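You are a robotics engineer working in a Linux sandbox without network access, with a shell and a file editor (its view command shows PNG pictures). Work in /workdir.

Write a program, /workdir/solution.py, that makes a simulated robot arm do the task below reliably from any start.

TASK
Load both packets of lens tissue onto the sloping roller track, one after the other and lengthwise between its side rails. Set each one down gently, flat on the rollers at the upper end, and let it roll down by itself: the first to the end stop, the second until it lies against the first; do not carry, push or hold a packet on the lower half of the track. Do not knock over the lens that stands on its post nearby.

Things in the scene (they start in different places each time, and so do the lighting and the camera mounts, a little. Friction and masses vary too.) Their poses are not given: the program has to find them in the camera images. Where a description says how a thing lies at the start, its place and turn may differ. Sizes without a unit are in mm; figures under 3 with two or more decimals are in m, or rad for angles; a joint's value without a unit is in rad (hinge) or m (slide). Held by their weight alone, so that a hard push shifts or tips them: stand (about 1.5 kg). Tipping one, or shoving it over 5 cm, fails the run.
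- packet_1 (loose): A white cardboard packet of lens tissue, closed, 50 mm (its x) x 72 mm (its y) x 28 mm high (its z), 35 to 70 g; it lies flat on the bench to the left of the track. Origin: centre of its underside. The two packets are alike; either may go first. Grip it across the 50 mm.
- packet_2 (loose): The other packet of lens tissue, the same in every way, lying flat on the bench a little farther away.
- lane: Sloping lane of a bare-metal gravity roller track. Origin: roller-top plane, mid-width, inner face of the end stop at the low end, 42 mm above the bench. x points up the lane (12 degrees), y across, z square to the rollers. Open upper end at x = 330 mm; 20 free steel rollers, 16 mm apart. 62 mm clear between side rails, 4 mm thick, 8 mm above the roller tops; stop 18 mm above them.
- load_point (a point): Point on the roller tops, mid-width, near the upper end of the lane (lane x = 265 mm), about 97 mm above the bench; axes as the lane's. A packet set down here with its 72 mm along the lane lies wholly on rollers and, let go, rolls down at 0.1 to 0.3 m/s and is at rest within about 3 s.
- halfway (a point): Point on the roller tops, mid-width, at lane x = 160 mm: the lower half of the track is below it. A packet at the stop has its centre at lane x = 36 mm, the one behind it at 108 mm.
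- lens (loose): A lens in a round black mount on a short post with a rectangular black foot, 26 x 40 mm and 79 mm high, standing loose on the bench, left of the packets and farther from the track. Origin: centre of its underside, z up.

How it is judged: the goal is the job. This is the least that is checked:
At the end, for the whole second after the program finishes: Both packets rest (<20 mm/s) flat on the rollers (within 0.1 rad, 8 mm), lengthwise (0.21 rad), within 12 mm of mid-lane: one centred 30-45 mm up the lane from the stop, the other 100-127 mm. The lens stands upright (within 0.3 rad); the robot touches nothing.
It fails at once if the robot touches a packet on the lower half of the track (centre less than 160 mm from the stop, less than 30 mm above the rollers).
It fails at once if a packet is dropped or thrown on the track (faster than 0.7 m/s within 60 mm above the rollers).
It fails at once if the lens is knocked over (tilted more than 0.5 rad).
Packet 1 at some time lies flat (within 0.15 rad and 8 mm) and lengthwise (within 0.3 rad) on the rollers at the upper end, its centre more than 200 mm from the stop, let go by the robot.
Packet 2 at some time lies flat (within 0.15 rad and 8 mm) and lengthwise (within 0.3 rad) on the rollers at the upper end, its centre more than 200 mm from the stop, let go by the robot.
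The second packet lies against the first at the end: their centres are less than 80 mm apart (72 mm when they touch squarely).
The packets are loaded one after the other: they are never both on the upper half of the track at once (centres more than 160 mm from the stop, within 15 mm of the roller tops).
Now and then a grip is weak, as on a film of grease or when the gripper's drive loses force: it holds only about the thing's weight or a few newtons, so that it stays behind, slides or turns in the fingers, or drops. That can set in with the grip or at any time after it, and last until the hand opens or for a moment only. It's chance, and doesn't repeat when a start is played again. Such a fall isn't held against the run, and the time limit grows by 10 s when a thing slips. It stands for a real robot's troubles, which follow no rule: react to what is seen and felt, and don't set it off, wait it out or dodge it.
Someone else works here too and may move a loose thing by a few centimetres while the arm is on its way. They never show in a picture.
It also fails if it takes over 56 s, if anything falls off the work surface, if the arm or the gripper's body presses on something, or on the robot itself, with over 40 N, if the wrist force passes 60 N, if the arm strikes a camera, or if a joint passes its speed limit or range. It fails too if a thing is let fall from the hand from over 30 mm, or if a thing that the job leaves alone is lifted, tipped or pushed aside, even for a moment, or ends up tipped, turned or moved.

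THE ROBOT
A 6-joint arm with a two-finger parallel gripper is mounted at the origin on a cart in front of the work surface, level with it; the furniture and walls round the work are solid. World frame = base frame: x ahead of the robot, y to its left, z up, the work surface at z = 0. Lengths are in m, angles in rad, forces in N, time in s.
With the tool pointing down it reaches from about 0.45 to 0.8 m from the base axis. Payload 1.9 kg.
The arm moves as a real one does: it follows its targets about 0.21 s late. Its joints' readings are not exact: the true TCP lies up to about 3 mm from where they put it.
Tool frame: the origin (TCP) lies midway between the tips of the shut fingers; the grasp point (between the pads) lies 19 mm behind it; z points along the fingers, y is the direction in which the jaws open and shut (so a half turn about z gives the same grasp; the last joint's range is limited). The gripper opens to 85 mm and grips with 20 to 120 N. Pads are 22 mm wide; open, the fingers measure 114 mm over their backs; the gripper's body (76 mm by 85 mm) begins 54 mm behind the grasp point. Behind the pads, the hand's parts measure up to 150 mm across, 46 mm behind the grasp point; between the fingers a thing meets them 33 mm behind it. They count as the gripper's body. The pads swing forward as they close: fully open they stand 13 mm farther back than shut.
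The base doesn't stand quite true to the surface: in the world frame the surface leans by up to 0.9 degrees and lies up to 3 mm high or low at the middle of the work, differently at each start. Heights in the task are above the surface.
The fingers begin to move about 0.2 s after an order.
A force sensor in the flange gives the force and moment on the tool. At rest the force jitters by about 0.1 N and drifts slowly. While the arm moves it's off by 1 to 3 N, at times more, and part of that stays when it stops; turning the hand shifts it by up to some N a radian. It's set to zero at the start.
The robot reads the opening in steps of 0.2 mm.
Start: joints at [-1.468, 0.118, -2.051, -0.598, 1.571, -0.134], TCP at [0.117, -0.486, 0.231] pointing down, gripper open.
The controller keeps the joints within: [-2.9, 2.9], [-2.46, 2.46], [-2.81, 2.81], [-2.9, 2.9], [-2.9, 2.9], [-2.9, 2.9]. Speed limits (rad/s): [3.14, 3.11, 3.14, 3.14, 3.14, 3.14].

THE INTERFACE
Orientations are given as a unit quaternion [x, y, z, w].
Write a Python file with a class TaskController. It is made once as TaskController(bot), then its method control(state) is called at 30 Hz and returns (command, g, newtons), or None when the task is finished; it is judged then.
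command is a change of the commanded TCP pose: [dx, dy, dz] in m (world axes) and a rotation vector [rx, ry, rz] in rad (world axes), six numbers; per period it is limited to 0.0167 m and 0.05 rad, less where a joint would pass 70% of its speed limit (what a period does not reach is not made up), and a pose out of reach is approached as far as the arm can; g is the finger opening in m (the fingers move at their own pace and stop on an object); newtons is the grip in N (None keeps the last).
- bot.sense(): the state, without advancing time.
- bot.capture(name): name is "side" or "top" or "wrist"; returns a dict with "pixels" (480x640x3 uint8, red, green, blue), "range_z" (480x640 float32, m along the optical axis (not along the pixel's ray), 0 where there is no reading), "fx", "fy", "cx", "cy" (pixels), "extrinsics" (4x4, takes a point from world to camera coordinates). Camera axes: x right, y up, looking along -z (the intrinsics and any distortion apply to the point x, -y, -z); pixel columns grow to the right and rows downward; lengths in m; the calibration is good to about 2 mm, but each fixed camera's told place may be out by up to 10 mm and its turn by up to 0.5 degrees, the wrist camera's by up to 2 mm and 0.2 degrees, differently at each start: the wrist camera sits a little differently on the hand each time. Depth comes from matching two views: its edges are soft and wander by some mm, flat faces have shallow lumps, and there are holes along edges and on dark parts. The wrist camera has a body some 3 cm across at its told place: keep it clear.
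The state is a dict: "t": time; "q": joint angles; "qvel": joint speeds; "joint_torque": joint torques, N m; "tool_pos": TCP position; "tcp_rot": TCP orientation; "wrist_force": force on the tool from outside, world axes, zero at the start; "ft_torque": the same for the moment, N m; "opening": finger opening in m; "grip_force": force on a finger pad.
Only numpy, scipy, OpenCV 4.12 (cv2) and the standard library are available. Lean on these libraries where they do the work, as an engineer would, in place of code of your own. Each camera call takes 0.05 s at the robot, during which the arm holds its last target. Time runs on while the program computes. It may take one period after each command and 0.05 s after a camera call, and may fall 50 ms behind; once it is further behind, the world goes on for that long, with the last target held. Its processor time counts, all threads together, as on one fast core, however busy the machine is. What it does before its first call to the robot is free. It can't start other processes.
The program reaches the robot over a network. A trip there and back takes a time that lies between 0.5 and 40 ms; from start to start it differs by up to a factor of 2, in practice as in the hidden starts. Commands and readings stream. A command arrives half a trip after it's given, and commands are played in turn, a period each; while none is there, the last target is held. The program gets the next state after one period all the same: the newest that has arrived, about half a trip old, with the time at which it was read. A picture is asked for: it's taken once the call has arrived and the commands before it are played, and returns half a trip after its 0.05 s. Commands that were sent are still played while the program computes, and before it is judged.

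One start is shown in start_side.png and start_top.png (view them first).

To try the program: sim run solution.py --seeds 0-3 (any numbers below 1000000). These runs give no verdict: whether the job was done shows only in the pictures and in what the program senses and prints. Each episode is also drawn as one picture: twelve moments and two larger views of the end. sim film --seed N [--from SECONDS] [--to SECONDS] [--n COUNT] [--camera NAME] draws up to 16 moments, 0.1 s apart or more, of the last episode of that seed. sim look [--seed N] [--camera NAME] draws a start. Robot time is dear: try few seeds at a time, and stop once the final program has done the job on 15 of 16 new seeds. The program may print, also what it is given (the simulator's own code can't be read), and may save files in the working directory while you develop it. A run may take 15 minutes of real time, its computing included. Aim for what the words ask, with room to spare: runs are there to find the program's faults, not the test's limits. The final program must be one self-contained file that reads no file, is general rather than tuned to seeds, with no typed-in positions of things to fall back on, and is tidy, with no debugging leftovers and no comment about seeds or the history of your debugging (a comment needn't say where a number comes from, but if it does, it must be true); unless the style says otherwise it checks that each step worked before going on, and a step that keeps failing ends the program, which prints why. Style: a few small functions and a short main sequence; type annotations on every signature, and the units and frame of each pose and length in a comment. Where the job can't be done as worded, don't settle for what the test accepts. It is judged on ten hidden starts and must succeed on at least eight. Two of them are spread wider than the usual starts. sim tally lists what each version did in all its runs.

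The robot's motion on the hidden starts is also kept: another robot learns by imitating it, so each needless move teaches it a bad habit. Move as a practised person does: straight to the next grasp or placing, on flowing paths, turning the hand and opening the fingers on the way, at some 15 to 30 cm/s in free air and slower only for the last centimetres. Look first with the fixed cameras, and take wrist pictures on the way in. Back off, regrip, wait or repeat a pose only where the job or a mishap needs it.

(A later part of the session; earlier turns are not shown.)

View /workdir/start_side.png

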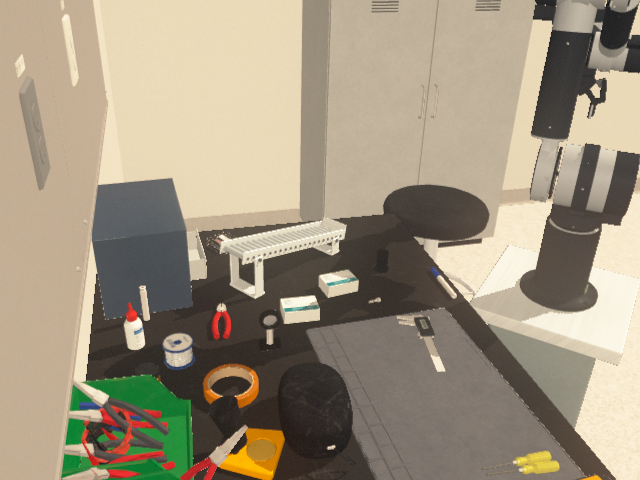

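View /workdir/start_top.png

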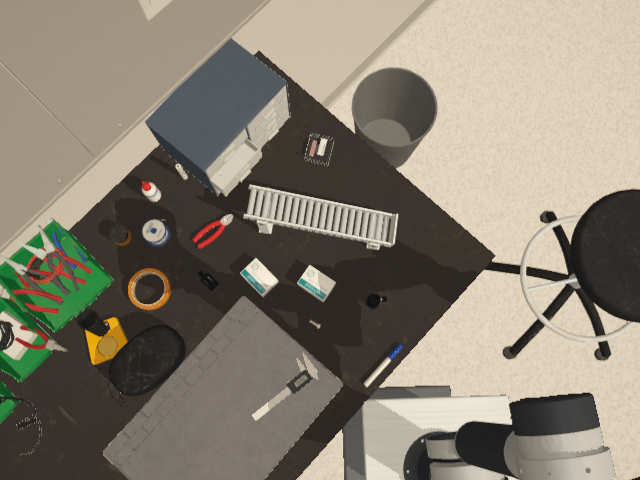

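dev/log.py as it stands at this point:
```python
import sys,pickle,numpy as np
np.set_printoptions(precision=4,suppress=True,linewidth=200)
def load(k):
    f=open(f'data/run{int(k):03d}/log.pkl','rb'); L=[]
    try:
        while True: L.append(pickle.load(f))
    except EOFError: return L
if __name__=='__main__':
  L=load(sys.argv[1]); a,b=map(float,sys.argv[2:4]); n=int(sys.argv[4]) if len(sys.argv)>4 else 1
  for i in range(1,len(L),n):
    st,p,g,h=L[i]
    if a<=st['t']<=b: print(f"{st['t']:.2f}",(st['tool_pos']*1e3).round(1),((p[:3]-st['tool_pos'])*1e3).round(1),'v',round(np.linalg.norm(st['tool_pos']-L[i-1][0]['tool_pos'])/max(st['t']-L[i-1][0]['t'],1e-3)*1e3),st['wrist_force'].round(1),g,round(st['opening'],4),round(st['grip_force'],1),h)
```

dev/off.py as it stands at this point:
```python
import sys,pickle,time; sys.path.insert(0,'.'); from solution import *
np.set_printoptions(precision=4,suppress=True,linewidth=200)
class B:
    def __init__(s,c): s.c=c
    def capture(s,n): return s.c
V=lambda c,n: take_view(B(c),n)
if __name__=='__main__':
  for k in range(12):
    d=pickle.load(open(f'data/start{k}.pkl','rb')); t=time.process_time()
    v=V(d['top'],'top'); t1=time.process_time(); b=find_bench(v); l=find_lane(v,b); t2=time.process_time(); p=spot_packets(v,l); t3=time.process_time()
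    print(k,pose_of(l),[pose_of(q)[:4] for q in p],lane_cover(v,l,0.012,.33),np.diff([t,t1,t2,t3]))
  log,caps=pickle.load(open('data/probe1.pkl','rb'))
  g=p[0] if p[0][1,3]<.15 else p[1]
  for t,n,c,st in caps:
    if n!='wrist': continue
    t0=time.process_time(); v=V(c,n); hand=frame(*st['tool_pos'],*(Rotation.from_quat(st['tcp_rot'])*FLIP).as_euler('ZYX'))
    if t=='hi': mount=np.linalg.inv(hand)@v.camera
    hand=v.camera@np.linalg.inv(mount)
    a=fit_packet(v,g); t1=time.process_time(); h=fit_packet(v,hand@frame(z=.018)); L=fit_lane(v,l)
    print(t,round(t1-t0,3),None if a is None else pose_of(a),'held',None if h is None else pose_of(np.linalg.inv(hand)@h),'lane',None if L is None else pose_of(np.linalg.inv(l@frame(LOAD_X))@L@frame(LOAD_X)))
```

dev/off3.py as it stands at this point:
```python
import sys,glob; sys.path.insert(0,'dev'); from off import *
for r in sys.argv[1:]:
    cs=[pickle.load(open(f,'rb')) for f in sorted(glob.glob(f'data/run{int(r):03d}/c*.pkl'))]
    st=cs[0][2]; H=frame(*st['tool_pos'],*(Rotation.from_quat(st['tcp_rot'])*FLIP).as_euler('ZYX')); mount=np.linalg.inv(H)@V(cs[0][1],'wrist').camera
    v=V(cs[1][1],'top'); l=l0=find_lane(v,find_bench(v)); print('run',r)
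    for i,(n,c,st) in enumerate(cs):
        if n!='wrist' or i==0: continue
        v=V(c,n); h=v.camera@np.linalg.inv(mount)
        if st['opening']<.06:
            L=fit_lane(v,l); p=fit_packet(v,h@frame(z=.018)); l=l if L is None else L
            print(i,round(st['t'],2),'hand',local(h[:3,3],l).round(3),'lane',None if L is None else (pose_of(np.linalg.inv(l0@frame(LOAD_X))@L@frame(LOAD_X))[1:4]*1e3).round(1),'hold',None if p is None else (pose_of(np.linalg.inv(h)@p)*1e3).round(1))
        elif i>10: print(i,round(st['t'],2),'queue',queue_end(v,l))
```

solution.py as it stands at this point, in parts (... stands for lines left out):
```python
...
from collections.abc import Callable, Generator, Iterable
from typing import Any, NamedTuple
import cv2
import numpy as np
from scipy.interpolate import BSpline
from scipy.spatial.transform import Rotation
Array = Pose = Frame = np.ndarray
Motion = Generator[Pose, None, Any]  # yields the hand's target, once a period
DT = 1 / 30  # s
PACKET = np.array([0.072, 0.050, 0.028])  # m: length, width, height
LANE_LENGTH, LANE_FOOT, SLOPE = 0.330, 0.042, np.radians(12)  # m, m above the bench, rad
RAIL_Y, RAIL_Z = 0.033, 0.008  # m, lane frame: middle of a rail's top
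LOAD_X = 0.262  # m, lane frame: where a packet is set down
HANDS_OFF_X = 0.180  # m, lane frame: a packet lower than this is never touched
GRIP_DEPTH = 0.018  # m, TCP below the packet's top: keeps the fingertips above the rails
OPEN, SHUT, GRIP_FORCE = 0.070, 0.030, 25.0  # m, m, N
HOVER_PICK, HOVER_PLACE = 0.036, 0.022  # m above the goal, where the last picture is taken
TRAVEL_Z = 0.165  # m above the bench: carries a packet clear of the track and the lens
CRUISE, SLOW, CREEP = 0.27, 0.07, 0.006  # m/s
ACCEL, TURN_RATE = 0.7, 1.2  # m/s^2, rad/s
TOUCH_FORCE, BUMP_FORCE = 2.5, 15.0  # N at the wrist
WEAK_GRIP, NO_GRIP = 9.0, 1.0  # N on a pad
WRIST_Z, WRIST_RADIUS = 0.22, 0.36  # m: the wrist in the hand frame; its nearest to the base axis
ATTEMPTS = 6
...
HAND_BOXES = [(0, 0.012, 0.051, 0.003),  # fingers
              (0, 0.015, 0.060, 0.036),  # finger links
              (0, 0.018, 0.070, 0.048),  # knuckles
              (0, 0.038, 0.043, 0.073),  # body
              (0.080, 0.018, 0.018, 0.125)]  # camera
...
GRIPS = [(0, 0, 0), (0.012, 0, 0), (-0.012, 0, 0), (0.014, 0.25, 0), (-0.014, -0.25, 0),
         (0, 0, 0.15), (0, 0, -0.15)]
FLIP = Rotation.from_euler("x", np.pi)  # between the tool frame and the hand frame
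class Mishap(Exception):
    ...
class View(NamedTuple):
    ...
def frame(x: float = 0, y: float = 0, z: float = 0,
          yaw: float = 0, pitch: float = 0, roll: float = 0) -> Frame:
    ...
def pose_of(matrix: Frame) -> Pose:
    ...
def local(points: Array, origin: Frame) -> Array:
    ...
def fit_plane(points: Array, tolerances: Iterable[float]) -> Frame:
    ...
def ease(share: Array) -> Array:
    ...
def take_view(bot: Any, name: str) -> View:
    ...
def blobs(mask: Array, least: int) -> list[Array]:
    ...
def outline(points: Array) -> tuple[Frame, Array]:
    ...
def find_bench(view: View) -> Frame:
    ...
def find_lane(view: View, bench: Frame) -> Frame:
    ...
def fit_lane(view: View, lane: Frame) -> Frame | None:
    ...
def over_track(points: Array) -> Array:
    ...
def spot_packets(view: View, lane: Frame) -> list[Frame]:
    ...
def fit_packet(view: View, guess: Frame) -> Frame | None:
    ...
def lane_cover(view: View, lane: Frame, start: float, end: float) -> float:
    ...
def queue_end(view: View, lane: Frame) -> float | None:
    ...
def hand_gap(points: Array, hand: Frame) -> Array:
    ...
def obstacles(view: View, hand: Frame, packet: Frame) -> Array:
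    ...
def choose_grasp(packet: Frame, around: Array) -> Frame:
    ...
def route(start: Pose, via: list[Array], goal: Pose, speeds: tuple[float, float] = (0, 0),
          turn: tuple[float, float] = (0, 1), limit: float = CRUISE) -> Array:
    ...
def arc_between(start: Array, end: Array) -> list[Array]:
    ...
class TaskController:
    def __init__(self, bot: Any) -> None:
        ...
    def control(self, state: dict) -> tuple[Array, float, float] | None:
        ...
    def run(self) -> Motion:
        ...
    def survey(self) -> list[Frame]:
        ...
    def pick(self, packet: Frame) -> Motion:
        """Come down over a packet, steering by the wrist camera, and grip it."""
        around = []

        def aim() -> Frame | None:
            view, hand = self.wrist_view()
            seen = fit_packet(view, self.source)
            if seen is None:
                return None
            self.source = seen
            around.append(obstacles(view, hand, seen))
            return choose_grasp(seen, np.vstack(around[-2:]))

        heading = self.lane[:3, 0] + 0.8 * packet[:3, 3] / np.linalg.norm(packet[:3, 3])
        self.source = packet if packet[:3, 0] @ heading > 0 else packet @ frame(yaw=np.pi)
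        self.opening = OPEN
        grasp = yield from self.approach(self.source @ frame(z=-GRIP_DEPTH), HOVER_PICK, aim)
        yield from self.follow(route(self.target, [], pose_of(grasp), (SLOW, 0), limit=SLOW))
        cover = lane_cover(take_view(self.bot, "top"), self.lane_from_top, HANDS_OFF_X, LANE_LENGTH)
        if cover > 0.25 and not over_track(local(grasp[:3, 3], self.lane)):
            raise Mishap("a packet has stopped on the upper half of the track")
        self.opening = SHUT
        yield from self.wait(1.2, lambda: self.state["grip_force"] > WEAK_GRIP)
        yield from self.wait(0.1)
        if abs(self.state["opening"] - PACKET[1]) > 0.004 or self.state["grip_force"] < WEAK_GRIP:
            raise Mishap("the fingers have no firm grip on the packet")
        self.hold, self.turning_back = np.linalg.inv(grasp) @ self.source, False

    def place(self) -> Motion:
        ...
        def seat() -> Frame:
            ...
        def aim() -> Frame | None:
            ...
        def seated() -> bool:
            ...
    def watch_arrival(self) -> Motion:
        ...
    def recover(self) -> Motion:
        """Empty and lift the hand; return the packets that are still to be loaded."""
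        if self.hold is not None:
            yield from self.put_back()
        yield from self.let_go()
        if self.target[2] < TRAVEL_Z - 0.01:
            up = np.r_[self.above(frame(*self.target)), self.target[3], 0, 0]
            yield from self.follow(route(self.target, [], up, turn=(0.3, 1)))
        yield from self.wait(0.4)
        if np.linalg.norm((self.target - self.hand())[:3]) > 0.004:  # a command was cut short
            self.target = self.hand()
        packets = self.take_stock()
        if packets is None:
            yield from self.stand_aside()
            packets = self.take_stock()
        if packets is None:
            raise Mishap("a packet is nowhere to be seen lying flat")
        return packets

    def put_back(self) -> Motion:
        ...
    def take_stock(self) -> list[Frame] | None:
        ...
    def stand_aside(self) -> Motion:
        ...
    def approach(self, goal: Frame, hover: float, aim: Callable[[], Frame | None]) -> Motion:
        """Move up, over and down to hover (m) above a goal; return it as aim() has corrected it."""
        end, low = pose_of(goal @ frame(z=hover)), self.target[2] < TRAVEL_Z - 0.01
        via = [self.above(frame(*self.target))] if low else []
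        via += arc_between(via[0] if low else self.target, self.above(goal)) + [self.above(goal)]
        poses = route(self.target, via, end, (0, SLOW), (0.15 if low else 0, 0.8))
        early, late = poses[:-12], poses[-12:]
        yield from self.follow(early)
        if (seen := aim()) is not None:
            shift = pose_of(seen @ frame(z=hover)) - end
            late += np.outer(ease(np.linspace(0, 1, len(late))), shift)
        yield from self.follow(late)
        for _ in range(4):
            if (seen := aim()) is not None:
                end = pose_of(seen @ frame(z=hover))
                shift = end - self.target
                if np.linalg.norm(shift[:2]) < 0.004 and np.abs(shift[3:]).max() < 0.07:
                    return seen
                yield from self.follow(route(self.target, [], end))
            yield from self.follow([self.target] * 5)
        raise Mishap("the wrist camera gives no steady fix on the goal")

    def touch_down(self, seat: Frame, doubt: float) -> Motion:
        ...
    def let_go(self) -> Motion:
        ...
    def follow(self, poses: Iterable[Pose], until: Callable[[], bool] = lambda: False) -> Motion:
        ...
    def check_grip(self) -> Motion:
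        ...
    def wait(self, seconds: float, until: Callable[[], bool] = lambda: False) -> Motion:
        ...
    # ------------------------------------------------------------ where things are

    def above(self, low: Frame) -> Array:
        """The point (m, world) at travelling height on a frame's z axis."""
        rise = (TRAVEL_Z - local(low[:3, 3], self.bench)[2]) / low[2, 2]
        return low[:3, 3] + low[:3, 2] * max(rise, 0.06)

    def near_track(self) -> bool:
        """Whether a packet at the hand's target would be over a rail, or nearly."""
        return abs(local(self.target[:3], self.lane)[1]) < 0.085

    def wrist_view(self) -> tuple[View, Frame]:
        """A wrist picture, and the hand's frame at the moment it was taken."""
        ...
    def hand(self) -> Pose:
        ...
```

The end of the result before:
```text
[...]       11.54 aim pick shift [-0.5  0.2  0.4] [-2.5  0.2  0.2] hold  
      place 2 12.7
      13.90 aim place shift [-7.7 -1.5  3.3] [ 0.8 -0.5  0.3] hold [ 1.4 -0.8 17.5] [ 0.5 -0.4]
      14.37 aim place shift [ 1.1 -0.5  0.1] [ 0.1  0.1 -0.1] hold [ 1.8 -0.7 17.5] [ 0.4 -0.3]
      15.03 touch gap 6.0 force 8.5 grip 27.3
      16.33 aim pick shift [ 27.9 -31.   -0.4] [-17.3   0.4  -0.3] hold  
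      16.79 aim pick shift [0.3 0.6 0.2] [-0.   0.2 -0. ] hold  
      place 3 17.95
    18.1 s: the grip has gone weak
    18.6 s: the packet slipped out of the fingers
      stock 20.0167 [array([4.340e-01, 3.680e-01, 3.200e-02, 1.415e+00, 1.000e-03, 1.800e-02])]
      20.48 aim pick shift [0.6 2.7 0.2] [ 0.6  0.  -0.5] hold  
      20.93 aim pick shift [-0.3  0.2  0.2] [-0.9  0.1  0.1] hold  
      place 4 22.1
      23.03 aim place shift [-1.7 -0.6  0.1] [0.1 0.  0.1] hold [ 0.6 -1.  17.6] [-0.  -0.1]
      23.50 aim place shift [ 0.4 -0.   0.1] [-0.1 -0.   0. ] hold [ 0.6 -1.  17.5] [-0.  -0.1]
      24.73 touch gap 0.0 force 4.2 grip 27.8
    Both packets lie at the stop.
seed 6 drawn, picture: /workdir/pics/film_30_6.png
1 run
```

```bash
cd /workdir; python3 dev/log.py 14 17.7 19.2; python3 dev/log.py 14 14.8 15.5
```

View /workdir/pics/film_30_6.png

```text
17.72 [431.8 370.   15.3] [ 1.3  1.1 -0.4] v 5 [-4.1 -6.  -0.2] 0.03 0.0675 0.0 False
17.75 [431.9 370.1  15.3] [ 1.1  1.  -0.4] v 6 [-4.  -5.9 -0.1] 0.03 0.0629 0.0 False
17.78 [432.2 370.2  15.3] [ 0.9  0.9 -0.4] v 7 [-3.9 -5.2  0.5] 0.03 0.0581 0.0 False
17.82 [432.4 370.3  15.4] [ 0.7  0.7 -0.5] v 8 [-4.4 -5.4  0.1] 0.03 0.0534 0.0 False
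17.85 [432.7 370.5  15.7] [ 0.4  0.5 -0.8] v 15 [-3.8 -4.6  0.7] 0.03 0.0492 26.8 False
17.88 [433.  370.7  15.8] [ 0.1  0.4 -0.9] v 9 [-3.8 -5.5 -0.3] 0.03 0.0492 27.2 False
17.92 [433.  370.7  15.7] [ 0.1  0.4 -0.8] v 3 [-4.4 -5.7 -0.1] 0.03 0.0492 27.3 False
17.95 [433.  370.7  15.7] [0.1 0.3 0.5] v 1 [-4.9 -5.9  3.1] 0.03 0.0492 27.6 True
17.98 [433.  370.7  15.7] [0.1 0.3 1.7] v 2 [-4.9 -5.6  2.1] 0.03 0.0492 27.5 True
18.02 [433.1 370.8  15.7] [0.1 0.3 3. ] v 1 [-4.5 -5.8  1.7] 0.03 0.0492 27.4 True
18.05 [433.1 370.8  15.7] [0.1 0.3 5.7] v 1 [-4.  -5.4 -0.1] 0.03 0.0492 27.3 True
18.08 [433.1 370.8  15.7] [0.2 0.3 9.2] v 0 [-4.6 -5.7  0.2] 0.03 0.0492 27.3 True
18.12 [433.1 370.8  15.7] [ 0.3  0.2 13.6] v 1 [-4.4 -6.  -0.9] 0.03 0.0497 9.8 True
18.15 [433.1 370.8  15.8] [ 0.3  0.2 13.9] v 4 [-4.1 -5.6 -0.8] 0.03 0.0499 3.8 True
18.18 [433.  370.7  16.2] [ 0.3  0.3 14.7] v 13 [-3.6 -5.5 -0.6] 0.03 0.0499 3.0 True
18.22 [432.8 370.6  17.2] [ 0.5  0.4 15.9] v 30 [-4.2 -5.4 -0.9] 0.03 0.0499 2.8 True
18.25 [432.8 370.5  18.9] [ 0.6  0.5 17.2] v 52 [-4.4 -6.2 -1. ] 0.03 0.0499 2.6 True
18.28 [432.9 370.6  21.2] [ 0.5  0.4 18.7] v 69 [-4.2 -5.9 -0.6] 0.03 0.0499 2.3 True
18.32 [433.2 370.9  23.8] [ 0.2  0.2 20.5] v 79 [-4.9 -6.1 -0.7] 0.03 0.0499 1.9 True
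18.35 [433.5 371.1  26.4] [-0.1  0.  21.6] v 79 [-4.5 -6.1  0.1] 0.03 0.0499 1.3 True
18.38 [433.7 371.2  29. ] [-0.3 -0.1 19. ] v 78 [-4.4 -5.8 -0.5] 0.07 0.0497 0.0 False
18.42 [433.8 371.2  31.6] [-0.3 -0.1 16.4] v 80 [-4.  -5.5 -0.4] 0.07 0.0449 0.0 False
18.45 [433.8 371.1  34.5] [-0.4 -0.1 13.6] v 85 [-4.1 -5.9 -0.4] 0.07 0.0397 0.0 False
18.48 [433.9 371.1  37.5] [-0.5 -0.  10.5] v 91 [-4.1 -6.2 -0.5] 0.07 0.0344 0.0 False
18.52 [434.1 371.2  40.5] [-0.7 -0.1  7.6] v 89 [-4.2 -5.6  0.2] 0.07 0.0306 0.0 False
18.55 [434.3 371.3  43.1] [-0.9 -0.2  4.9] v 79 [-3.6 -5.8  0.1] 0.07 0.0301 0.0 False
18.58 [434.4 371.4  45.1] [-1.  -0.3  2.9] v 61 [-4.2 -5.5  0.6] 0.07 0.0301 0.0 False
18.62 [434.5 371.4  46.5] [-1.  -0.3  1.5] v 42 [-4.3 -5.4  0.2] 0.07 0.0324 0.0 False
18.65 [434.4 371.3  47.4] [-1.  -0.2  0.6] v 26 [-4.2 -5.8 -0.1] 0.07 0.0372 0.0 False
18.68 [434.3 371.2  47.8] [-0.9 -0.2  0.2] v 14 [-4.1 -6.   0.3] 0.07 0.042 0.0 False
18.72 [434.2 371.1  48. ] [-0.7 -0.1  0. ] v 8 [-3.7 -6.1 -0.3] 0.07 0.047 0.0 False
18.75 [434.1 371.1  48.1] [-0.6  0.  -0.1] v 5 [-4.  -5.7 -0.3] 0.07 0.052 0.0 False
18.78 [433.9 371.   48.1] [-0.5  0.1  0.4] v 4 [-3.8 -5.8 -0.3] 0.07 0.0568 0.0 False
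18.82 [433.8 370.9  48.1] [-0.4  0.2  1.4] v 4 [-3.9 -5.8 -0.2] 0.07 0.0618 0.0 False
18.85 [433.8 370.9  48.1] [-0.3  0.2  3.3] v 2 [-4.3 -5.9 -0.1] 0.07 0.0666 0.0 False
18.88 [433.7 370.9  48.2] [-0.2  0.2  5.9] v 2 [-4.  -5.9 -0.3] 0.07 0.0695 0.0 False
18.92 [433.7 370.8  48.3] [-0.2  0.3  9.1] v 4 [-4.3 -6.  -0.2] 0.07 0.07 0.0 False
18.95 [433.6 370.8  48.5] [-0.   0.3 13. ] v 8 [-4.3 -5.5 -0.3] 0.07 0.07 0.0 False
18.98 [433.5 370.7  49. ] [ 0.1  0.4 17.4] v 15 [-4.1 -5.9 -0.4] 0.07 0.07 0.0 False
19.02 [433.3 370.6  49.8] [ 0.3  0.5 22.2] v 26 [-4.2 -5.9 -0.9] 0.07 0.07 0.0 False
19.05 [433.2 370.5  51.1] [ 0.6  0.6 27.2] v 40 [-4.2 -5.  -1.3] 0.07 0.07 0.0 False
19.08 [432.9 370.3  53. ] [ 0.9  0.8 32.5] v 56 [-4.3 -5.6 -0.2] 0.07 0.07 0.0 False
19.12 [432.7 370.2  55.4] [ 1.2  1.  37.9] v 74 [-3.5 -6.2 -0.1] 0.07 0.07 0.0 False
19.15 [432.4 370.   58.5] [ 1.6  1.2 43.5] v 93 [-4.7 -5.8 -0.9] 0.07 0.07 0.0 False
19.18 [432.2 369.8  62.3] [ 1.9  1.4 48.5] v 114 [-4.9 -5.6 -0.5] 0.07 0.07 0.0 False
14.80 [553.3 302.4 118.9] [  0.2   4.2 -15.7] v 77 [-4.  -5.7 -0.4] 0.03 0.0495 26.4 True
14.83 [553.3 303.2 116.5] [  0.2   3.5 -13.4] v 77 [-3.8 -6.2 -0.5] 0.03 0.0495 26.4 True
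14.87 [553.3 303.9 114.1] [  0.2   2.8 -11.2] v 75 [-4.1 -5.7 -0.2] 0.03 0.0495 26.4 True
14.90 [553.3 304.5 111.8] [ 0.2  2.2 -9.1] v 72 [-4.4 -5.  -0.3] 0.03 0.0495 26.4 True
14.93 [553.2 305.  109.7] [ 0.3  1.8 -7.2] v 65 [-3.9 -5.7 -1. ] 0.03 0.0495 26.4 True
14.97 [553.1 305.4 108. ] [ 0.3  1.4 -5.7] v 53 [-4.  -5.8 -1. ] 0.03 0.0495 26.4 True
15.00 [553.5 305.8 107.2] [ 0.  -0.2  0.3] v 29 [ -7.2 -10.5  15.8] 0.03 0.0495 28.1 True
15.03 [554.3 306.3 107.3] [-0.8 -0.6  0.1] v 29 [-4.7 -8.2  8.3] 0.07 0.0495 27.3 False
15.13 [555.  306.7 107.4] [-1.5 -1.   0. ] v 8 [-5.6 -8.4 10. ] 0.07 0.0495 27.5 False
15.17 [555.1 306.7 107.4] [-1.6 -1.   0. ] v 1 [-5.9 -8.6  9.5] 0.07 0.0495 27.5 False
15.20 [555.1 306.7 107.4] [-1.5 -1.   0.1] v 1 [-5.8 -8.1 10. ] 0.07 0.0495 27.5 False
15.23 [555.1 306.7 107.4] [-1.5 -1.   0. ] v 0 [-5.8 -8.8 10.2] 0.07 0.0495 27.5 False
15.27 [555.1 306.7 107.4] [-1.5 -1.   0. ] v 1 [-5.7 -7.9  8.2] 0.07 0.0495 27.3 False
15.30 [555.  306.6 107.4] [-1.5 -1.   0. ] v 1 [-4.4 -7.1  5.8] 0.07 0.0495 27.1 False
15.33 [554.8 306.6 107.2] [-1.3 -0.9  0.3] v 11 [-4.3 -6.  -0.8] 0.07 0.0518 0.0 False
15.37 [554.5 306.5 106.8] [-1.  -1.   1.4] v 13 [-3.5 -5.8  0.4] 0.07 0.0563 0.0 False
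15.40 [554.2 306.4 106.5] [-0.7 -1.1  2.5] v 14 [-3.4 -5.3 -0.4] 0.07 0.0613 0.0 False
15.43 [554.  306.3 106.4] [-0.6 -1.4  4.5] v 7 [-3.8 -5.  -0.5] 0.07 0.0661 0.0 False
15.47 [553.9 306.3 106.5] [-0.6 -1.8  7.1] v 5 [-3.6 -5.7 -0.5] 0.07 0.0695 0.0 False
15.50 [553.8 306.3 106.8] [-0.8 -2.3 10.3] v 9 [-3.4 -5.7 -0.4] 0.07 0.07 0.0 False
```

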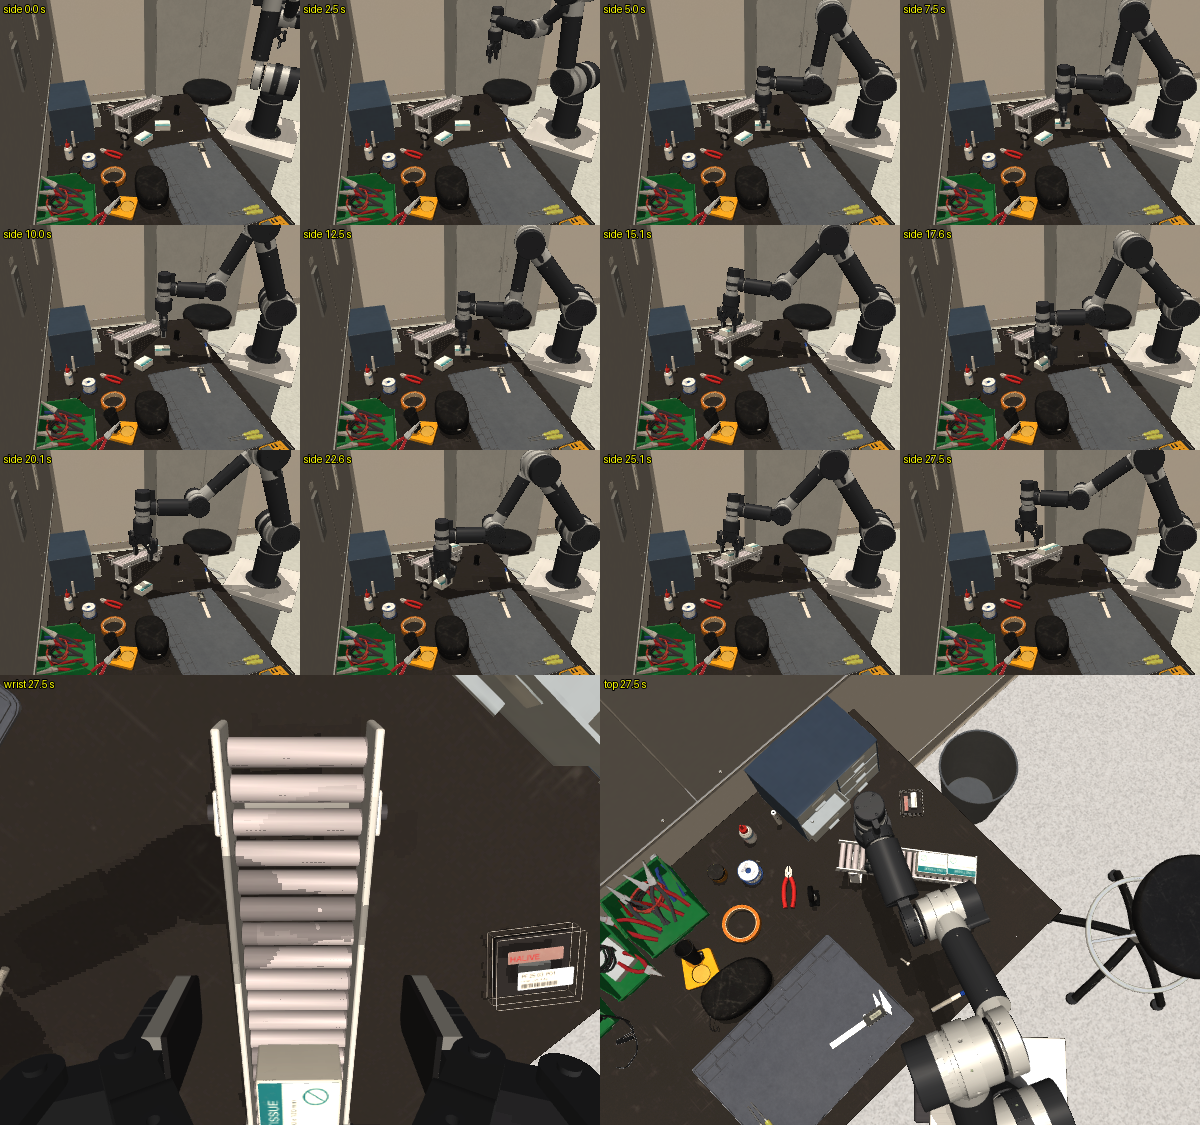

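```bash
cd /workdir; sed -n '1,/^class TaskController/p' solution.py; awk 'length>100{print FILENAME": "FNR": "length}' solution.py; wc -l solution.py
```

```text
"""Load two packets of lens tissue onto a gravity roller track.

Units are m, rad, s and N. A Pose is [x, y, z, yaw, pitch, roll] and a Frame is the same
thing as a 4x4 matrix; both are in the world frame unless a comment names another.
  hand:   origin at the TCP, x towards the wrist camera, z back along the fingers
  packet: origin at the centre of its upper face, x along that face, z out of it
  lane:   origin on the roller tops at the stop, x up the lane, z square to the rollers
  bench:  origin on the surface under the robot's base, z square to the surface
"""
from collections.abc import Callable, Generator, Iterable
from typing import Any, NamedTuple

import cv2
import numpy as np
from scipy.interpolate import BSpline
from scipy.spatial.transform import Rotation

Array = Pose = Frame = np.ndarray
Motion = Generator[Pose, None, Any]  # yields the hand's target, once a period

DT = 1 / 30  # s
PACKET = np.array([0.072, 0.050, 0.028])  # m: length, width, height
LANE_LENGTH, LANE_FOOT, SLOPE = 0.330, 0.042, np.radians(12)  # m, m above the bench, rad
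RAIL_Y, RAIL_Z = 0.033, 0.008  # m, lane frame: middle of a rail's top
LOAD_X = 0.262  # m, lane frame: where a packet is set down
HANDS_OFF_X = 0.180  # m, lane frame: a packet lower than this is never touched

GRIP_DEPTH = 0.018  # m, TCP below the packet's top: keeps the fingertips above the rails
OPEN, SHUT, GRIP_FORCE = 0.070, 0.030, 25.0  # m, m, N
HOVER_PICK, HOVER_PLACE = 0.036, 0.022  # m above the goal, where the last picture is taken
TRAVEL_Z = 0.165  # m above the bench: carries a packet clear of the track and the lens
CRUISE, SLOW, CREEP = 0.27, 0.07, 0.006  # m/s
ACCEL, TURN_RATE = 0.7, 1.2  # m/s^2, rad/s
TOUCH_FORCE, BUMP_FORCE = 2.5, 15.0  # N at the wrist
WEAK_GRIP, NO_GRIP = 9.0, 1.0  # N on a pad
WRIST_Z, WRIST_RADIUS = 0.22, 0.36  # m: the wrist in the hand frame; its nearest to the base axis
ATTEMPTS = 6

# Boxes round the open hand (m, hand frame): middle x, half length, half width, lowest z.
HAND_BOXES = [(0, 0.012, 0.051, 0.003),  # fingers
              (0, 0.015, 0.060, 0.036),  # finger links
              (0, 0.018, 0.070, 0.048),  # knuckles
              (0, 0.038, 0.043, 0.073),  # body
              (0.080, 0.018, 0.018, 0.125)]  # camera
# Grips in order of preference: shift along the packet (m), pitch and roll of the hand (rad).
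GRIPS = [(0, 0, 0), (0.012, 0, 0), (-0.012, 0, 0), (0.014, 0.25, 0), (-0.014, -0.25, 0),
         (0, 0, 0.15), (0, 0, -0.15)]

FLIP = Rotation.from_euler("x", np.pi)  # between the tool frame and the hand frame


class Mishap(Exception):
    """A step did not work out."""


class View(NamedTuple):
    points: Array  # (rows, columns, 3) m, world frame; NaN where there is no depth
    light: Array  # (rows, columns) true on white, teal and bare metal
    camera: Frame


# ---------------------------------------------------------------- geometry

def frame(x: float = 0, y: float = 0, z: float = 0,
          yaw: float = 0, pitch: float = 0, roll: float = 0) -> Frame:
    """The Frame of a Pose."""
    matrix = np.eye(4)
    matrix[:3, :3] = Rotation.from_euler("ZYX", [yaw, pitch, roll]).as_matrix()
    matrix[:3, 3] = x, y, z
    return matrix


def pose_of(matrix: Frame) -> Pose:
    """The Pose of a Frame."""
    return np.r_[matrix[:3, 3], Rotation.from_matrix(matrix[:3, :3]).as_euler("ZYX")]


def local(points: Array, origin: Frame) -> Array:
    """World points (..., 3) in the coordinates of the given frame."""
    origin = origin.astype(np.float32)
    return (points - origin[:3, 3]) @ origin[:3, :3]


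def fit_plane(points: Array, tolerances: Iterable[float]) -> Frame:
    """A frame on the plane through points (n, 3), dropping outliers (m) in rounds."""
    design = np.c_[points[:, :2], np.ones(len(points))]
    keep = np.ones(len(points), bool)
    for tolerance in tolerances:
        a, b, c = np.linalg.lstsq(design[keep], points[keep, 2], rcond=None)[0]
        error = np.abs(design @ [a, b, c] - points[:, 2])
        keep = error <= max(tolerance, np.median(error[keep]))
    return frame(z=c, pitch=-np.arctan(a), roll=np.arctan(b / np.hypot(1, a)))


def ease(share: Array) -> Array:
    """A smooth rise from 0 to 1 as share goes from 0 to 1."""
    share = np.clip(share, 0, 1)
    return share * share * (3 - 2 * share)


# ---------------------------------------------------------------- perception

def take_view(bot: Any, name: str) -> View:
    """Take a picture; the wrist camera is near enough to be used at half resolution."""
    shot = bot.capture(name)
    step = 2 if name == "wrist" else 1
    depth = shot["range_z"][::step, ::step]
    depth = np.where(depth > 0, depth, np.float32(np.nan))
    row, column = np.mgrid[:480:step, :640:step].astype(np.float32)
    rays = np.dstack([(column - shot["cx"]) / shot["fx"], (shot["cy"] - row) / shot["fy"],
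                      -np.ones_like(row)]).astype(np.float32)
    camera = np.linalg.inv(shot["extrinsics"])
    points = local(rays * depth[..., None], shot["extrinsics"])
    red, blue = (shot["pixels"][::step, ::step, k].astype(np.int16) for k in (0, 2))
    on_bench = blue[np.abs(points[..., 2]) < 0.02]
    dark = np.percentile(on_bench if on_bench.size else blue, 35)
    return View(points, (blue > 1.6 * dark) | (blue - red > 25), camera)


def blobs(mask: Array, least: int) -> list[Array]:
    """The connected parts of a mask that have at least that many pixels."""
    count, labels, stats, _ = cv2.connectedComponentsWithStats(mask.astype(np.uint8))
    return [labels == i for i in range(1, count) if stats[i, cv2.CC_STAT_AREA] >= least]


def outline(points: Array) -> tuple[Frame, Array]:
    """The frame, x along it, and [length, width] of the rectangle round points (n, 3)."""
    (x, y), (along, across), degrees = cv2.minAreaRect(points[:, :2].astype(np.float32))
    yaw = np.radians(degrees) - (np.pi / 2 if across > along else 0)
    return frame(x, y, np.median(points[:, 2]), yaw), np.sort([along, across])[::-1]


def find_bench(view: View) -> Frame:
    """The work surface within the arm's reach."""
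    x, y, z = view.points[::3, ::3].reshape(-1, 3).T
    near = (np.abs(z) < 0.035) & (x > 0.2) & (np.hypot(x, y) < 0.85)
    return fit_plane(np.c_[x, y, z][near], (0.015, 0.008, 0.005, 0.005))


def find_lane(view: View, bench: Frame) -> Frame:
    """Match the ramp to a height map of the bench, then fit its sides and its low end."""
    cell, size, half = 0.008, 120, 26  # m; cells of reach; cells from a template's middle
    points = local(view.points[view.light], bench)
    points = points[(points[:, 2] > 0.02) & (points[:, 2] < 0.14) & (points[:, 0] > 0)
                    & (np.abs(points[:, :2]).max(1) < cell * (size - 1))]
    heights = np.zeros((size, 2 * size), np.float32)
    i, j = np.round(points[:, :2] / cell).astype(int).T
    np.maximum.at(heights, (i, j + size), points[:, 2])
    dx, dy = np.mgrid[-half:half + 1, -half:half + 1] * cell
    matches = []
    for yaw in np.radians(np.arange(0, 360, 5)):
        x = dx * np.cos(yaw) + dy * np.sin(yaw) + LANE_LENGTH / 2
        y = np.abs(dy * np.cos(yaw) - dx * np.sin(yaw))
        length = (x > 0) & (x < LANE_LENGTH)
        ramp = (LANE_FOOT + x * np.sin(SLOPE)) * (y < RAIL_Y + cell / 2)
        cost = cv2.matchTemplate(heights, ramp.astype(np.float32), cv2.TM_SQDIFF,
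                                 mask=(length & (y < 0.065)).astype(np.float32))
        lowest, _, (j, i), _ = cv2.minMaxLoc(cost)
        matches.append((lowest / np.sum(ramp[length] ** 2), i + half, j + half - size, yaw))
    cost, i, j, yaw = min(matches)
    if cost > 0.5:
        raise Mishap("the track is not in sight")
    foot = bench @ frame(i * cell, j * cell, LANE_FOOT, yaw) @ frame(-LANE_LENGTH / 2)
    for _ in range(3):
        x, y, z = local(view.points[view.light], foot @ frame(pitch=-SLOPE)).T
        deck = (np.abs(z + 0.004) < 0.015) & (np.abs(y) < 0.055) & (x > -0.035)
        x, y = x[deck], y[deck]
        stations = np.arange(0.05, LANE_LENGTH - 0.06, 0.02)
        middles = [np.percentile(y[np.abs(x - s) < 0.015], [3, 97]).mean() for s in stations]
        skew, side = np.polyfit(stations, middles, 1)
        foot = foot @ frame(np.percentile(x, 1) + 0.004, side, yaw=skew)
    return foot @ frame(pitch=-SLOPE)


def fit_lane(view: View, lane: Frame) -> Frame | None:
    """Correct a lane's height, side and heading from a wrist view of both its rails."""
    x, y, z = local(view.points[view.light], lane).T
    deck = (x > 0.12) & (x < LANE_LENGTH + 0.02) & (np.abs(y) < 0.065) & (np.abs(z) < 0.025)
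    x, y, z = x[deck] - LOAD_X, y[deck], z[deck]
    if len(z) < 400:
        return None
    counts, edges = np.histogram(z, np.arange(-0.016, 0.016, 0.001))
    crest = edges[np.convolve(counts, np.ones(3), "same").argmax()]
    top = np.percentile(z[np.abs(z - crest) < 0.003], 90)
    ridge = np.abs(z - top - RAIL_Z) < 0.004
    x, y = x[ridge], y[ridge]
    sides = np.arange(-0.03, 0.03, 0.001)
    support = [(np.abs(y - sides[:, None] - rail) < 0.004).sum(1) for rail in (-RAIL_Y, RAIL_Y)]
    side, skew = sides[np.prod(support, 0).argmax()], 0.0
    for tolerance in (0.006, 0.004, 0.003):
        off = y - side - skew * x
        rails = [np.abs(off - rail) < tolerance for rail in (-RAIL_Y, RAIL_Y)]
        if min(rail.sum() for rail in rails) < 25:
            return None
        centres = np.array([[x[rail].mean(), y[rail].mean()] for rail in rails])
        along, across = np.hstack([[x[rail] - cx, y[rail] - cy]
                                   for rail, (cx, cy) in zip(rails, centres)])
        skew = np.mean(along * across) / (np.mean(along ** 2) + 0.02 ** 2)  # damped if short
        side = np.mean(centres[:, 1] - skew * centres[:, 0])
    return lane @ frame(LOAD_X, side, top, skew) @ frame(-LOAD_X)


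def over_track(points: Array) -> Array:
    """Whether points (..., 3; m, lane frame) lie within the track's outline."""
    return ((np.abs(points[..., 0] - LANE_LENGTH / 2) < LANE_LENGTH / 2 + 0.02)
            & (np.abs(points[..., 1]) < 0.05))


def spot_packets(view: View, lane: Frame) -> list[Frame]:
    """Rough frames of the packets lying on the bench or the track, best match first."""
    bench = find_bench(view)
    points, in_lane = local(view.points, bench), local(view.points, lane)
    height = np.where(over_track(in_lane), in_lane[..., 2], points[..., 2])
    in_reach = np.hypot(points[..., 0], points[..., 1]) < 0.8
    found = []
    for blob in blobs(view.light & in_reach & (height > 0.014) & (height < 0.08), 200):
        face, size = outline(points[blob])
        misfit = np.abs(np.r_[size, np.median(height[blob])] - PACKET)
        if np.all(misfit < [0.012, 0.011, 0.010]):
            face = bench @ face
            if over_track(local(face[:3, 3], lane)):
                face = lane @ outline(in_lane[blob])[0]
            found.append((misfit.sum(), face))
    return [face for _, face in sorted(found, key=lambda item: item[0])]


def fit_packet(view: View, guess: Frame) -> Frame | None:
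    """The packet nearest to a guess in a wrist view, with x on the same side as the guess's."""
    points = local(view.points, guess)
    near = view.light & (np.hypot(points[..., 0], points[..., 1]) < 0.13)
    found = []
    for seed in blobs(near & (np.abs(points[..., 2]) < 0.014), 600):
        plane = fit_plane(points[seed][::4], (0.006, 0.003, 0.002, 0.002))
        flat = local(points, plane)
        mask = (near & (np.abs(flat[..., 2]) < 0.0025)).astype(np.uint8)
        mask = cv2.morphologyEx(cv2.medianBlur(mask, 3), cv2.MORPH_OPEN, np.ones((5, 5)))
        for blob in blobs(mask, 600):
            face, size = outline(flat[blob & (np.abs(flat[..., 2]) < 0.0025)])
            if np.all(np.abs(size - PACKET[:2]) < [0.010, 0.006]):
                face = plane @ face
                found.append(face if face[0, 0] > 0 else face @ frame(yaw=np.pi))
    if not found:
        return None
    return guess @ min(found, key=lambda face: np.linalg.norm(face[:3, 3]))


def lane_cover(view: View, lane: Frame, start: float, end: float) -> float:
    """The share of the lane between two lane x (m) on which a packet is seen."""
    x, y, z = local(view.points[view.light], lane).T
    on_top = (np.abs(y) < 0.015) & (np.abs(z - PACKET[2]) < 0.014)
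    counts, _ = np.histogram(x[on_top], np.linspace(start, end, round((end - start) / 0.008) + 1))
    return float(np.mean(counts > 8))


def queue_end(view: View, lane: Frame) -> float | None:
    """Lane x (m) of the uppermost packet's rear edge, from a wrist view of the upper end."""
    x, y, z = local(view.points[view.light], lane).T
    on_lane = x < LANE_LENGTH + 0.025
    packet = x[on_lane & (np.abs(y) < 0.015) & (np.abs(z - PACKET[2]) < 0.003)]
    rails = [x[on_lane & (np.hypot(y - rail, z - RAIL_Z) < 0.004)] for rail in (-RAIL_Y, RAIL_Y)]
    if min(len(part) for part in (packet, *rails)) < 30:
        return None
    lane_end = min(np.percentile(rail, 99.5) for rail in rails)
    return float(np.percentile(packet, 98) + LANE_LENGTH - lane_end)


def hand_gap(points: Array, hand: Frame) -> Array:
    """How far (m) world points (..., 3) lie outside the open hand or the space above it."""
    x, y, z = np.moveaxis(local(points, hand), -1, 0)
    return np.min([np.maximum(np.maximum(np.abs(x - middle) - length, np.abs(y) - width), low - z)
                   for middle, length, width, low in HAND_BOXES], axis=0)


def obstacles(view: View, hand: Frame, packet: Frame) -> Array:
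    """World points (n, 3) of what stands round a packet, in a wrist view from that hand frame."""
    x, y, z = np.moveaxis(local(view.points, packet), -1, 0)
    own = cv2.dilate((hand_gap(view.points, hand) < 0.004).astype(np.uint8), np.ones((7, 7)))
    depth = np.nan_to_num(-local(view.points, view.camera)[..., 2], nan=1.0)
    smeared = depth - cv2.erode(depth, np.ones((3, 3))) > 0.005
    beside = (np.abs(x) > PACKET[0] / 2 + 0.006) | (np.abs(y) > PACKET[1] / 2 + 0.006)
    return view.points[beside & (np.hypot(x, y) < 0.14) & (z > -0.016) & (own == 0) & ~smeared]


def choose_grasp(packet: Frame, around: Array) -> Frame:
    """The hand frame of the plainest grip that is in reach and clear of the points (n, 3)."""
    options = []
    for shift, pitch, roll in GRIPS:
        depth = GRIP_DEPTH - 0.011 * abs(pitch) - 0.02 * abs(roll)  # a leaning pad reaches lower
        grasp = packet @ frame(shift, 0, -depth, 0, pitch, roll)
        gaps = np.sort(hand_gap(around, grasp))
        room = gaps[10] if len(gaps) > 10 else np.inf  # m; a few stray points don't count
        room = min(room, np.hypot(*(grasp @ frame(z=WRIST_Z))[:2, 3]) - WRIST_RADIUS)
        if room > 0.005:
            return grasp
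        options.append((room, grasp))
    room, grasp = max(options, key=lambda option: option[0])
    if room < -0.004:
        raise Mishap("there is no room for the hand beside the packet")
    return grasp


# ---------------------------------------------------------------- paths

def route(start: Pose, via: list[Array], goal: Pose, speeds: tuple[float, float] = (0, 0),
          turn: tuple[float, float] = (0, 1), limit: float = CRUISE) -> Array:
    """Hand poses, one a period, on a curve that rounds off the via points (m, world).

    speeds are at the start and the end (m/s); the hand turns between two shares of the way.
    """
    corners = np.array([start[:3], *via, goal[:3]])
    degree = min(2, len(corners) - 1)
    knots = np.r_[[0] * degree, np.linspace(0, 1, len(corners) - degree + 1), [1] * degree]
    path = BSpline(knots, corners, degree)(np.linspace(0, 1, 150))
    chords = np.diff(path, axis=0)
    step = np.maximum(np.linalg.norm(chords, axis=1), 1e-7)
    share = np.r_[0, np.cumsum(step)] / step.sum()
    angles = start[3:] + np.outer(ease((share - turn[0]) / (turn[1] - turn[0])), (goal - start)[3:])
    bend = np.linalg.norm(np.gradient(chords / step[:, None], axis=0), axis=1) / step
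    spin = np.linalg.norm(np.diff(angles, axis=0), axis=1) / step
    allowed = np.minimum(np.sqrt(1.5 * ACCEL / (bend + 1e-6)), TURN_RATE / (spin + 1e-6))
    speed = np.r_[speeds[0], np.minimum(allowed[1:], limit), speeds[1]]
    for i in range(1, len(speed)):
        speed[i] = min(speed[i], np.sqrt(speed[i - 1] ** 2 + 2 * ACCEL * step[i - 1]))
    for i in reversed(range(len(step))):
        speed[i] = min(speed[i], np.sqrt(speed[i + 1] ** 2 + 2 * ACCEL * step[i]))
    times = np.r_[0, np.cumsum(2 * step / (speed[1:] + speed[:-1]))]
    ticks = np.linspace(0, times[-1], max(1, round(times[-1] / DT)) + 1)[1:]
    return np.array([np.interp(ticks, times, axis) for axis in np.c_[path, angles].T]).T


def arc_between(start: Array, end: Array) -> list[Array]:
    """Via points (m, world) that lead a long move round the base instead of close past it."""
    bearings = np.arctan2([start[1], end[1]], [start[0], end[0]])
    radii = np.hypot([start[0], end[0]], [start[1], end[1]])
    count = int(abs(bearings[1] - bearings[0]) / 0.7)
    via = []
    for share in np.linspace(0, 1, count + 2)[1:-1]:
        bearing, radius, z = (np.interp(share, [0, 1], ends)
                              for ends in (bearings, radii, [start[2], end[2]]))
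        via.append(np.array([radius * np.cos(bearing), radius * np.sin(bearing), z]))
    return via


# ---------------------------------------------------------------- the robot

class TaskController:
621 solution.py
```

```bash
cd /workdir; python3 - <<'E'
s=open('solution.py').read()
def rep(a,b):
    global s
    assert s.count(a)==1,(s.count(a),a); s=s.replace(a,b)
rep("(np.abs(y) < 0.065) & (np.abs(z) < 0.025)","(np.abs(y) < 0.065) & (np.abs(z) < 0.034)")
rep("np.arange(-0.016, 0.016, 0.001)","np.arange(-0.026, 0.022, 0.001)")
rep("blobs(near & (np.abs(points[..., 2]) < 0.014), 600)","blobs(near & (points[..., 2] > -0.017) & (points[..., 2] < 0.022), 600)")
rep("        if self.target[2] < TRAVEL_Z - 0.01:\n","        if self.is_low():\n")
rep("low = pose_of(goal @ frame(z=hover)), self.target[2] < TRAVEL_Z - 0.01","low = pose_of(goal @ frame(z=hover)), self.is_low()")
rep('''    def near_track(self)''','''    def is_low(self) -> bool:
        """Whether the hand's target is below travelling height."""
        return local(self.target[:3], self.bench)[2] < TRAVEL_Z - 0.01

    def near_track(self)''')
rep('''    middles = [''','''    middles = [''')
rep('''    counts, edges = np.histogram(z,''','''    # The rollers give the commonest height; the rails are two ridges just above it.
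    counts, edges = np.histogram(z,''')
rep('''        heading = self.lane''','''        # Of the two ways round, take the one that turns the wrist least on the way to the lane.
        heading = self.lane''')
rep('''def find_lane(view: View, bench: Frame) -> Frame:
    """Match the ramp to a height map of the bench, then fit its sides and its low end."""
''','''def match_ramp(view: View, bench: Frame) -> Frame:
    """Match the track to a height map; return a level frame at the lane's origin, x uphill."""
''')
rep('''    foot = bench @ frame(i * cell, j * cell, LANE_FOOT, yaw) @ frame(-LANE_LENGTH / 2)
''','''    return bench @ frame(i * cell, j * cell, LANE_FOOT, yaw) @ frame(-LANE_LENGTH / 2)


def find_lane(view: View, bench: Frame) -> Frame:
    """The lane in a view of the whole track, fitted to its sides and its low end."""
    foot = match_ramp(view, bench)
''')
rep("Units are m, rad, s and N.","The top camera finds the track and the packets; the wrist camera corrects each grasp and\neach placing on the way in; the wrist force tells when a packet touches the rollers.\n\nUnits are m, rad, s and N.")
open('solution.py','w').write(s)
E
cat > dev/off4.py <<'E'
import sys,glob; sys.path.insert(0,'dev'); from off import *
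for r in range(1,15):
    cs=[pickle.load(open(f,'rb')) for f in sorted(glob.glob(f'data/run{int(r):03d}/c*.pkl'))]
    st=cs[0][2]; H=frame(*st['tool_pos'],*(Rotation.from_quat(st['tcp_rot'])*FLIP).as_euler('ZYX')); mount=np.linalg.inv(H)@V(cs[0][1],'wrist').camera
    v=V(cs[1][1],'top'); l=l0=find_lane(v,find_bench(v)); ps=spot_packets(v,l); o=[]
    for i,(n,c,st) in enumerate(cs[2:16]):
        v=V(c,n)
        if n=='top': o.append('cov%.2f'%lane_cover(v,l0,HANDS_OFF_X,LANE_LENGTH)); continue
        h=v.camera@np.linalg.inv(mount)
        if st['opening']<.06:
            L=fit_lane(v,l0); p=fit_packet(v,h@frame(z=.018))
            o.append(('L-' if L is None else 'L%.1f/%.1f'%tuple(pose_of(np.linalg.inv(l0@frame(LOAD_X))@L@frame(LOAD_X))[1:3]*1e3))+('h-' if p is None else ''))
        else:
            g=min(ps,key=lambda p:np.linalg.norm((p-h)[:2,3])); p=fit_packet(v,g)
            if p is None: o.append('-'); continue
            if p[:3,0]@h[:3,0]<0: p=p@frame(yaw=np.pi)
            gp=np.sort(hand_gap(obstacles(v,h,p),p@frame(z=-.018))); o.append('P%.0f(%.0f)'%((p-g)[2,3]*1e3,gp[10]*1e3 if len(gp)>10 else 99))
    print(r,len(ps),' '.join(o))
E
OMP_NUM_THREADS=1 python3 dev/off4.py
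```

```text
1 2 P-3(29) P-3(27) cov0.00 L13.0/-7.8 L12.3/-8.2 P-5(28) P-4(24) cov0.00 L12.7/-7.9 L12.5/-8.0 cov0.00 cov0.05 cov0.00 cov0.05
2 2 P7(29) P7(28) cov0.00 L1.6/8.7 L0.6/8.1 P10(8) P11(7) cov0.00 L0.8/8.1 L0.3/8.2 cov0.05
3 2 P1(30) P1(34) cov0.00 L6.5/-2.0 L5.2/-1.5 P4(9) P4(8) cov0.00 L6.0/-1.9 L5.2/-1.5 cov0.00
4 2 P7(33) P7(33) cov0.05 L-0.1/4.8 L-0.8/5.0 P9(20) P9(19) cov0.00 L- L-1.0/5.4 - -
5 2 P5(24) P6(22) cov0.00 cov0.00 P5(21) P5(34) P6(21) cov0.00 L5.1/0.8 L5.0/0.8 L4.8/0.9 L4.7/0.8 L4.8/0.9 cov0.00
6 2 P-9(39) P-9(40) cov0.00 cov0.00 P-9(33) P-9(33) P-9(32) cov0.00 L12.4/-11.1 L11.6/-11.8 P-9(26) P-9(28) cov0.00 L12.3/-11.8
7 2 P-2(25) P-1(24) cov0.00 L7.1/-5.3 L7.0/-5.5 P-1(22) P-0(20) cov0.00 L7.3/-5.3 L7.0/-5.4 - -
8 2 P-6(33) P-5(32) cov0.00 L3.1/-10.5 L2.4/-10.6 P-8(17) P-8(20) cov0.00 L2.4/-10.8 L2.4/-10.8 - -
9 2 P-8(22) P-7(23) cov0.00 L2.9/-15.0 L2.4/-14.2 P-10(16) P-9(15) cov0.00 L2.5/-14.4 L2.3/-14.2 - -
10 2 P10(29) P11(27) cov0.00 L-0.2/8.6 L0.2/8.8 P8(24) P8(25) cov0.00 L0.2/8.4 L0.1/8.7 - - -
11 2 P6(16) P6(15) cov0.00 L-0.1/4.1 L-1.2/4.3 P7(14) P7(13) cov0.00 L-0.7/4.0 L-1.4/4.1 - -
12 2 P12(29) P11(29) cov0.00 L-0.4/8.2 L-2.2/8.0 P13(18) P13(16) cov0.00 L-0.9/7.8 L-2.2/8.0 - -
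13 2 P-6(20) P-5(20) cov0.00 L9.8/-8.9 L9.3/-8.6 P-7(36) P-6(36) cov0.00 L9.4/-8.5 L9.6/-8.4 - -
14 2 P7(33) P8(33) cov0.00 cov0.00 P7(34) P7(35) P8(33) cov0.00 L6.7/3.0 L5.8/3.1 L5.7/3.5 P7(12) P7(13) cov0.00
```

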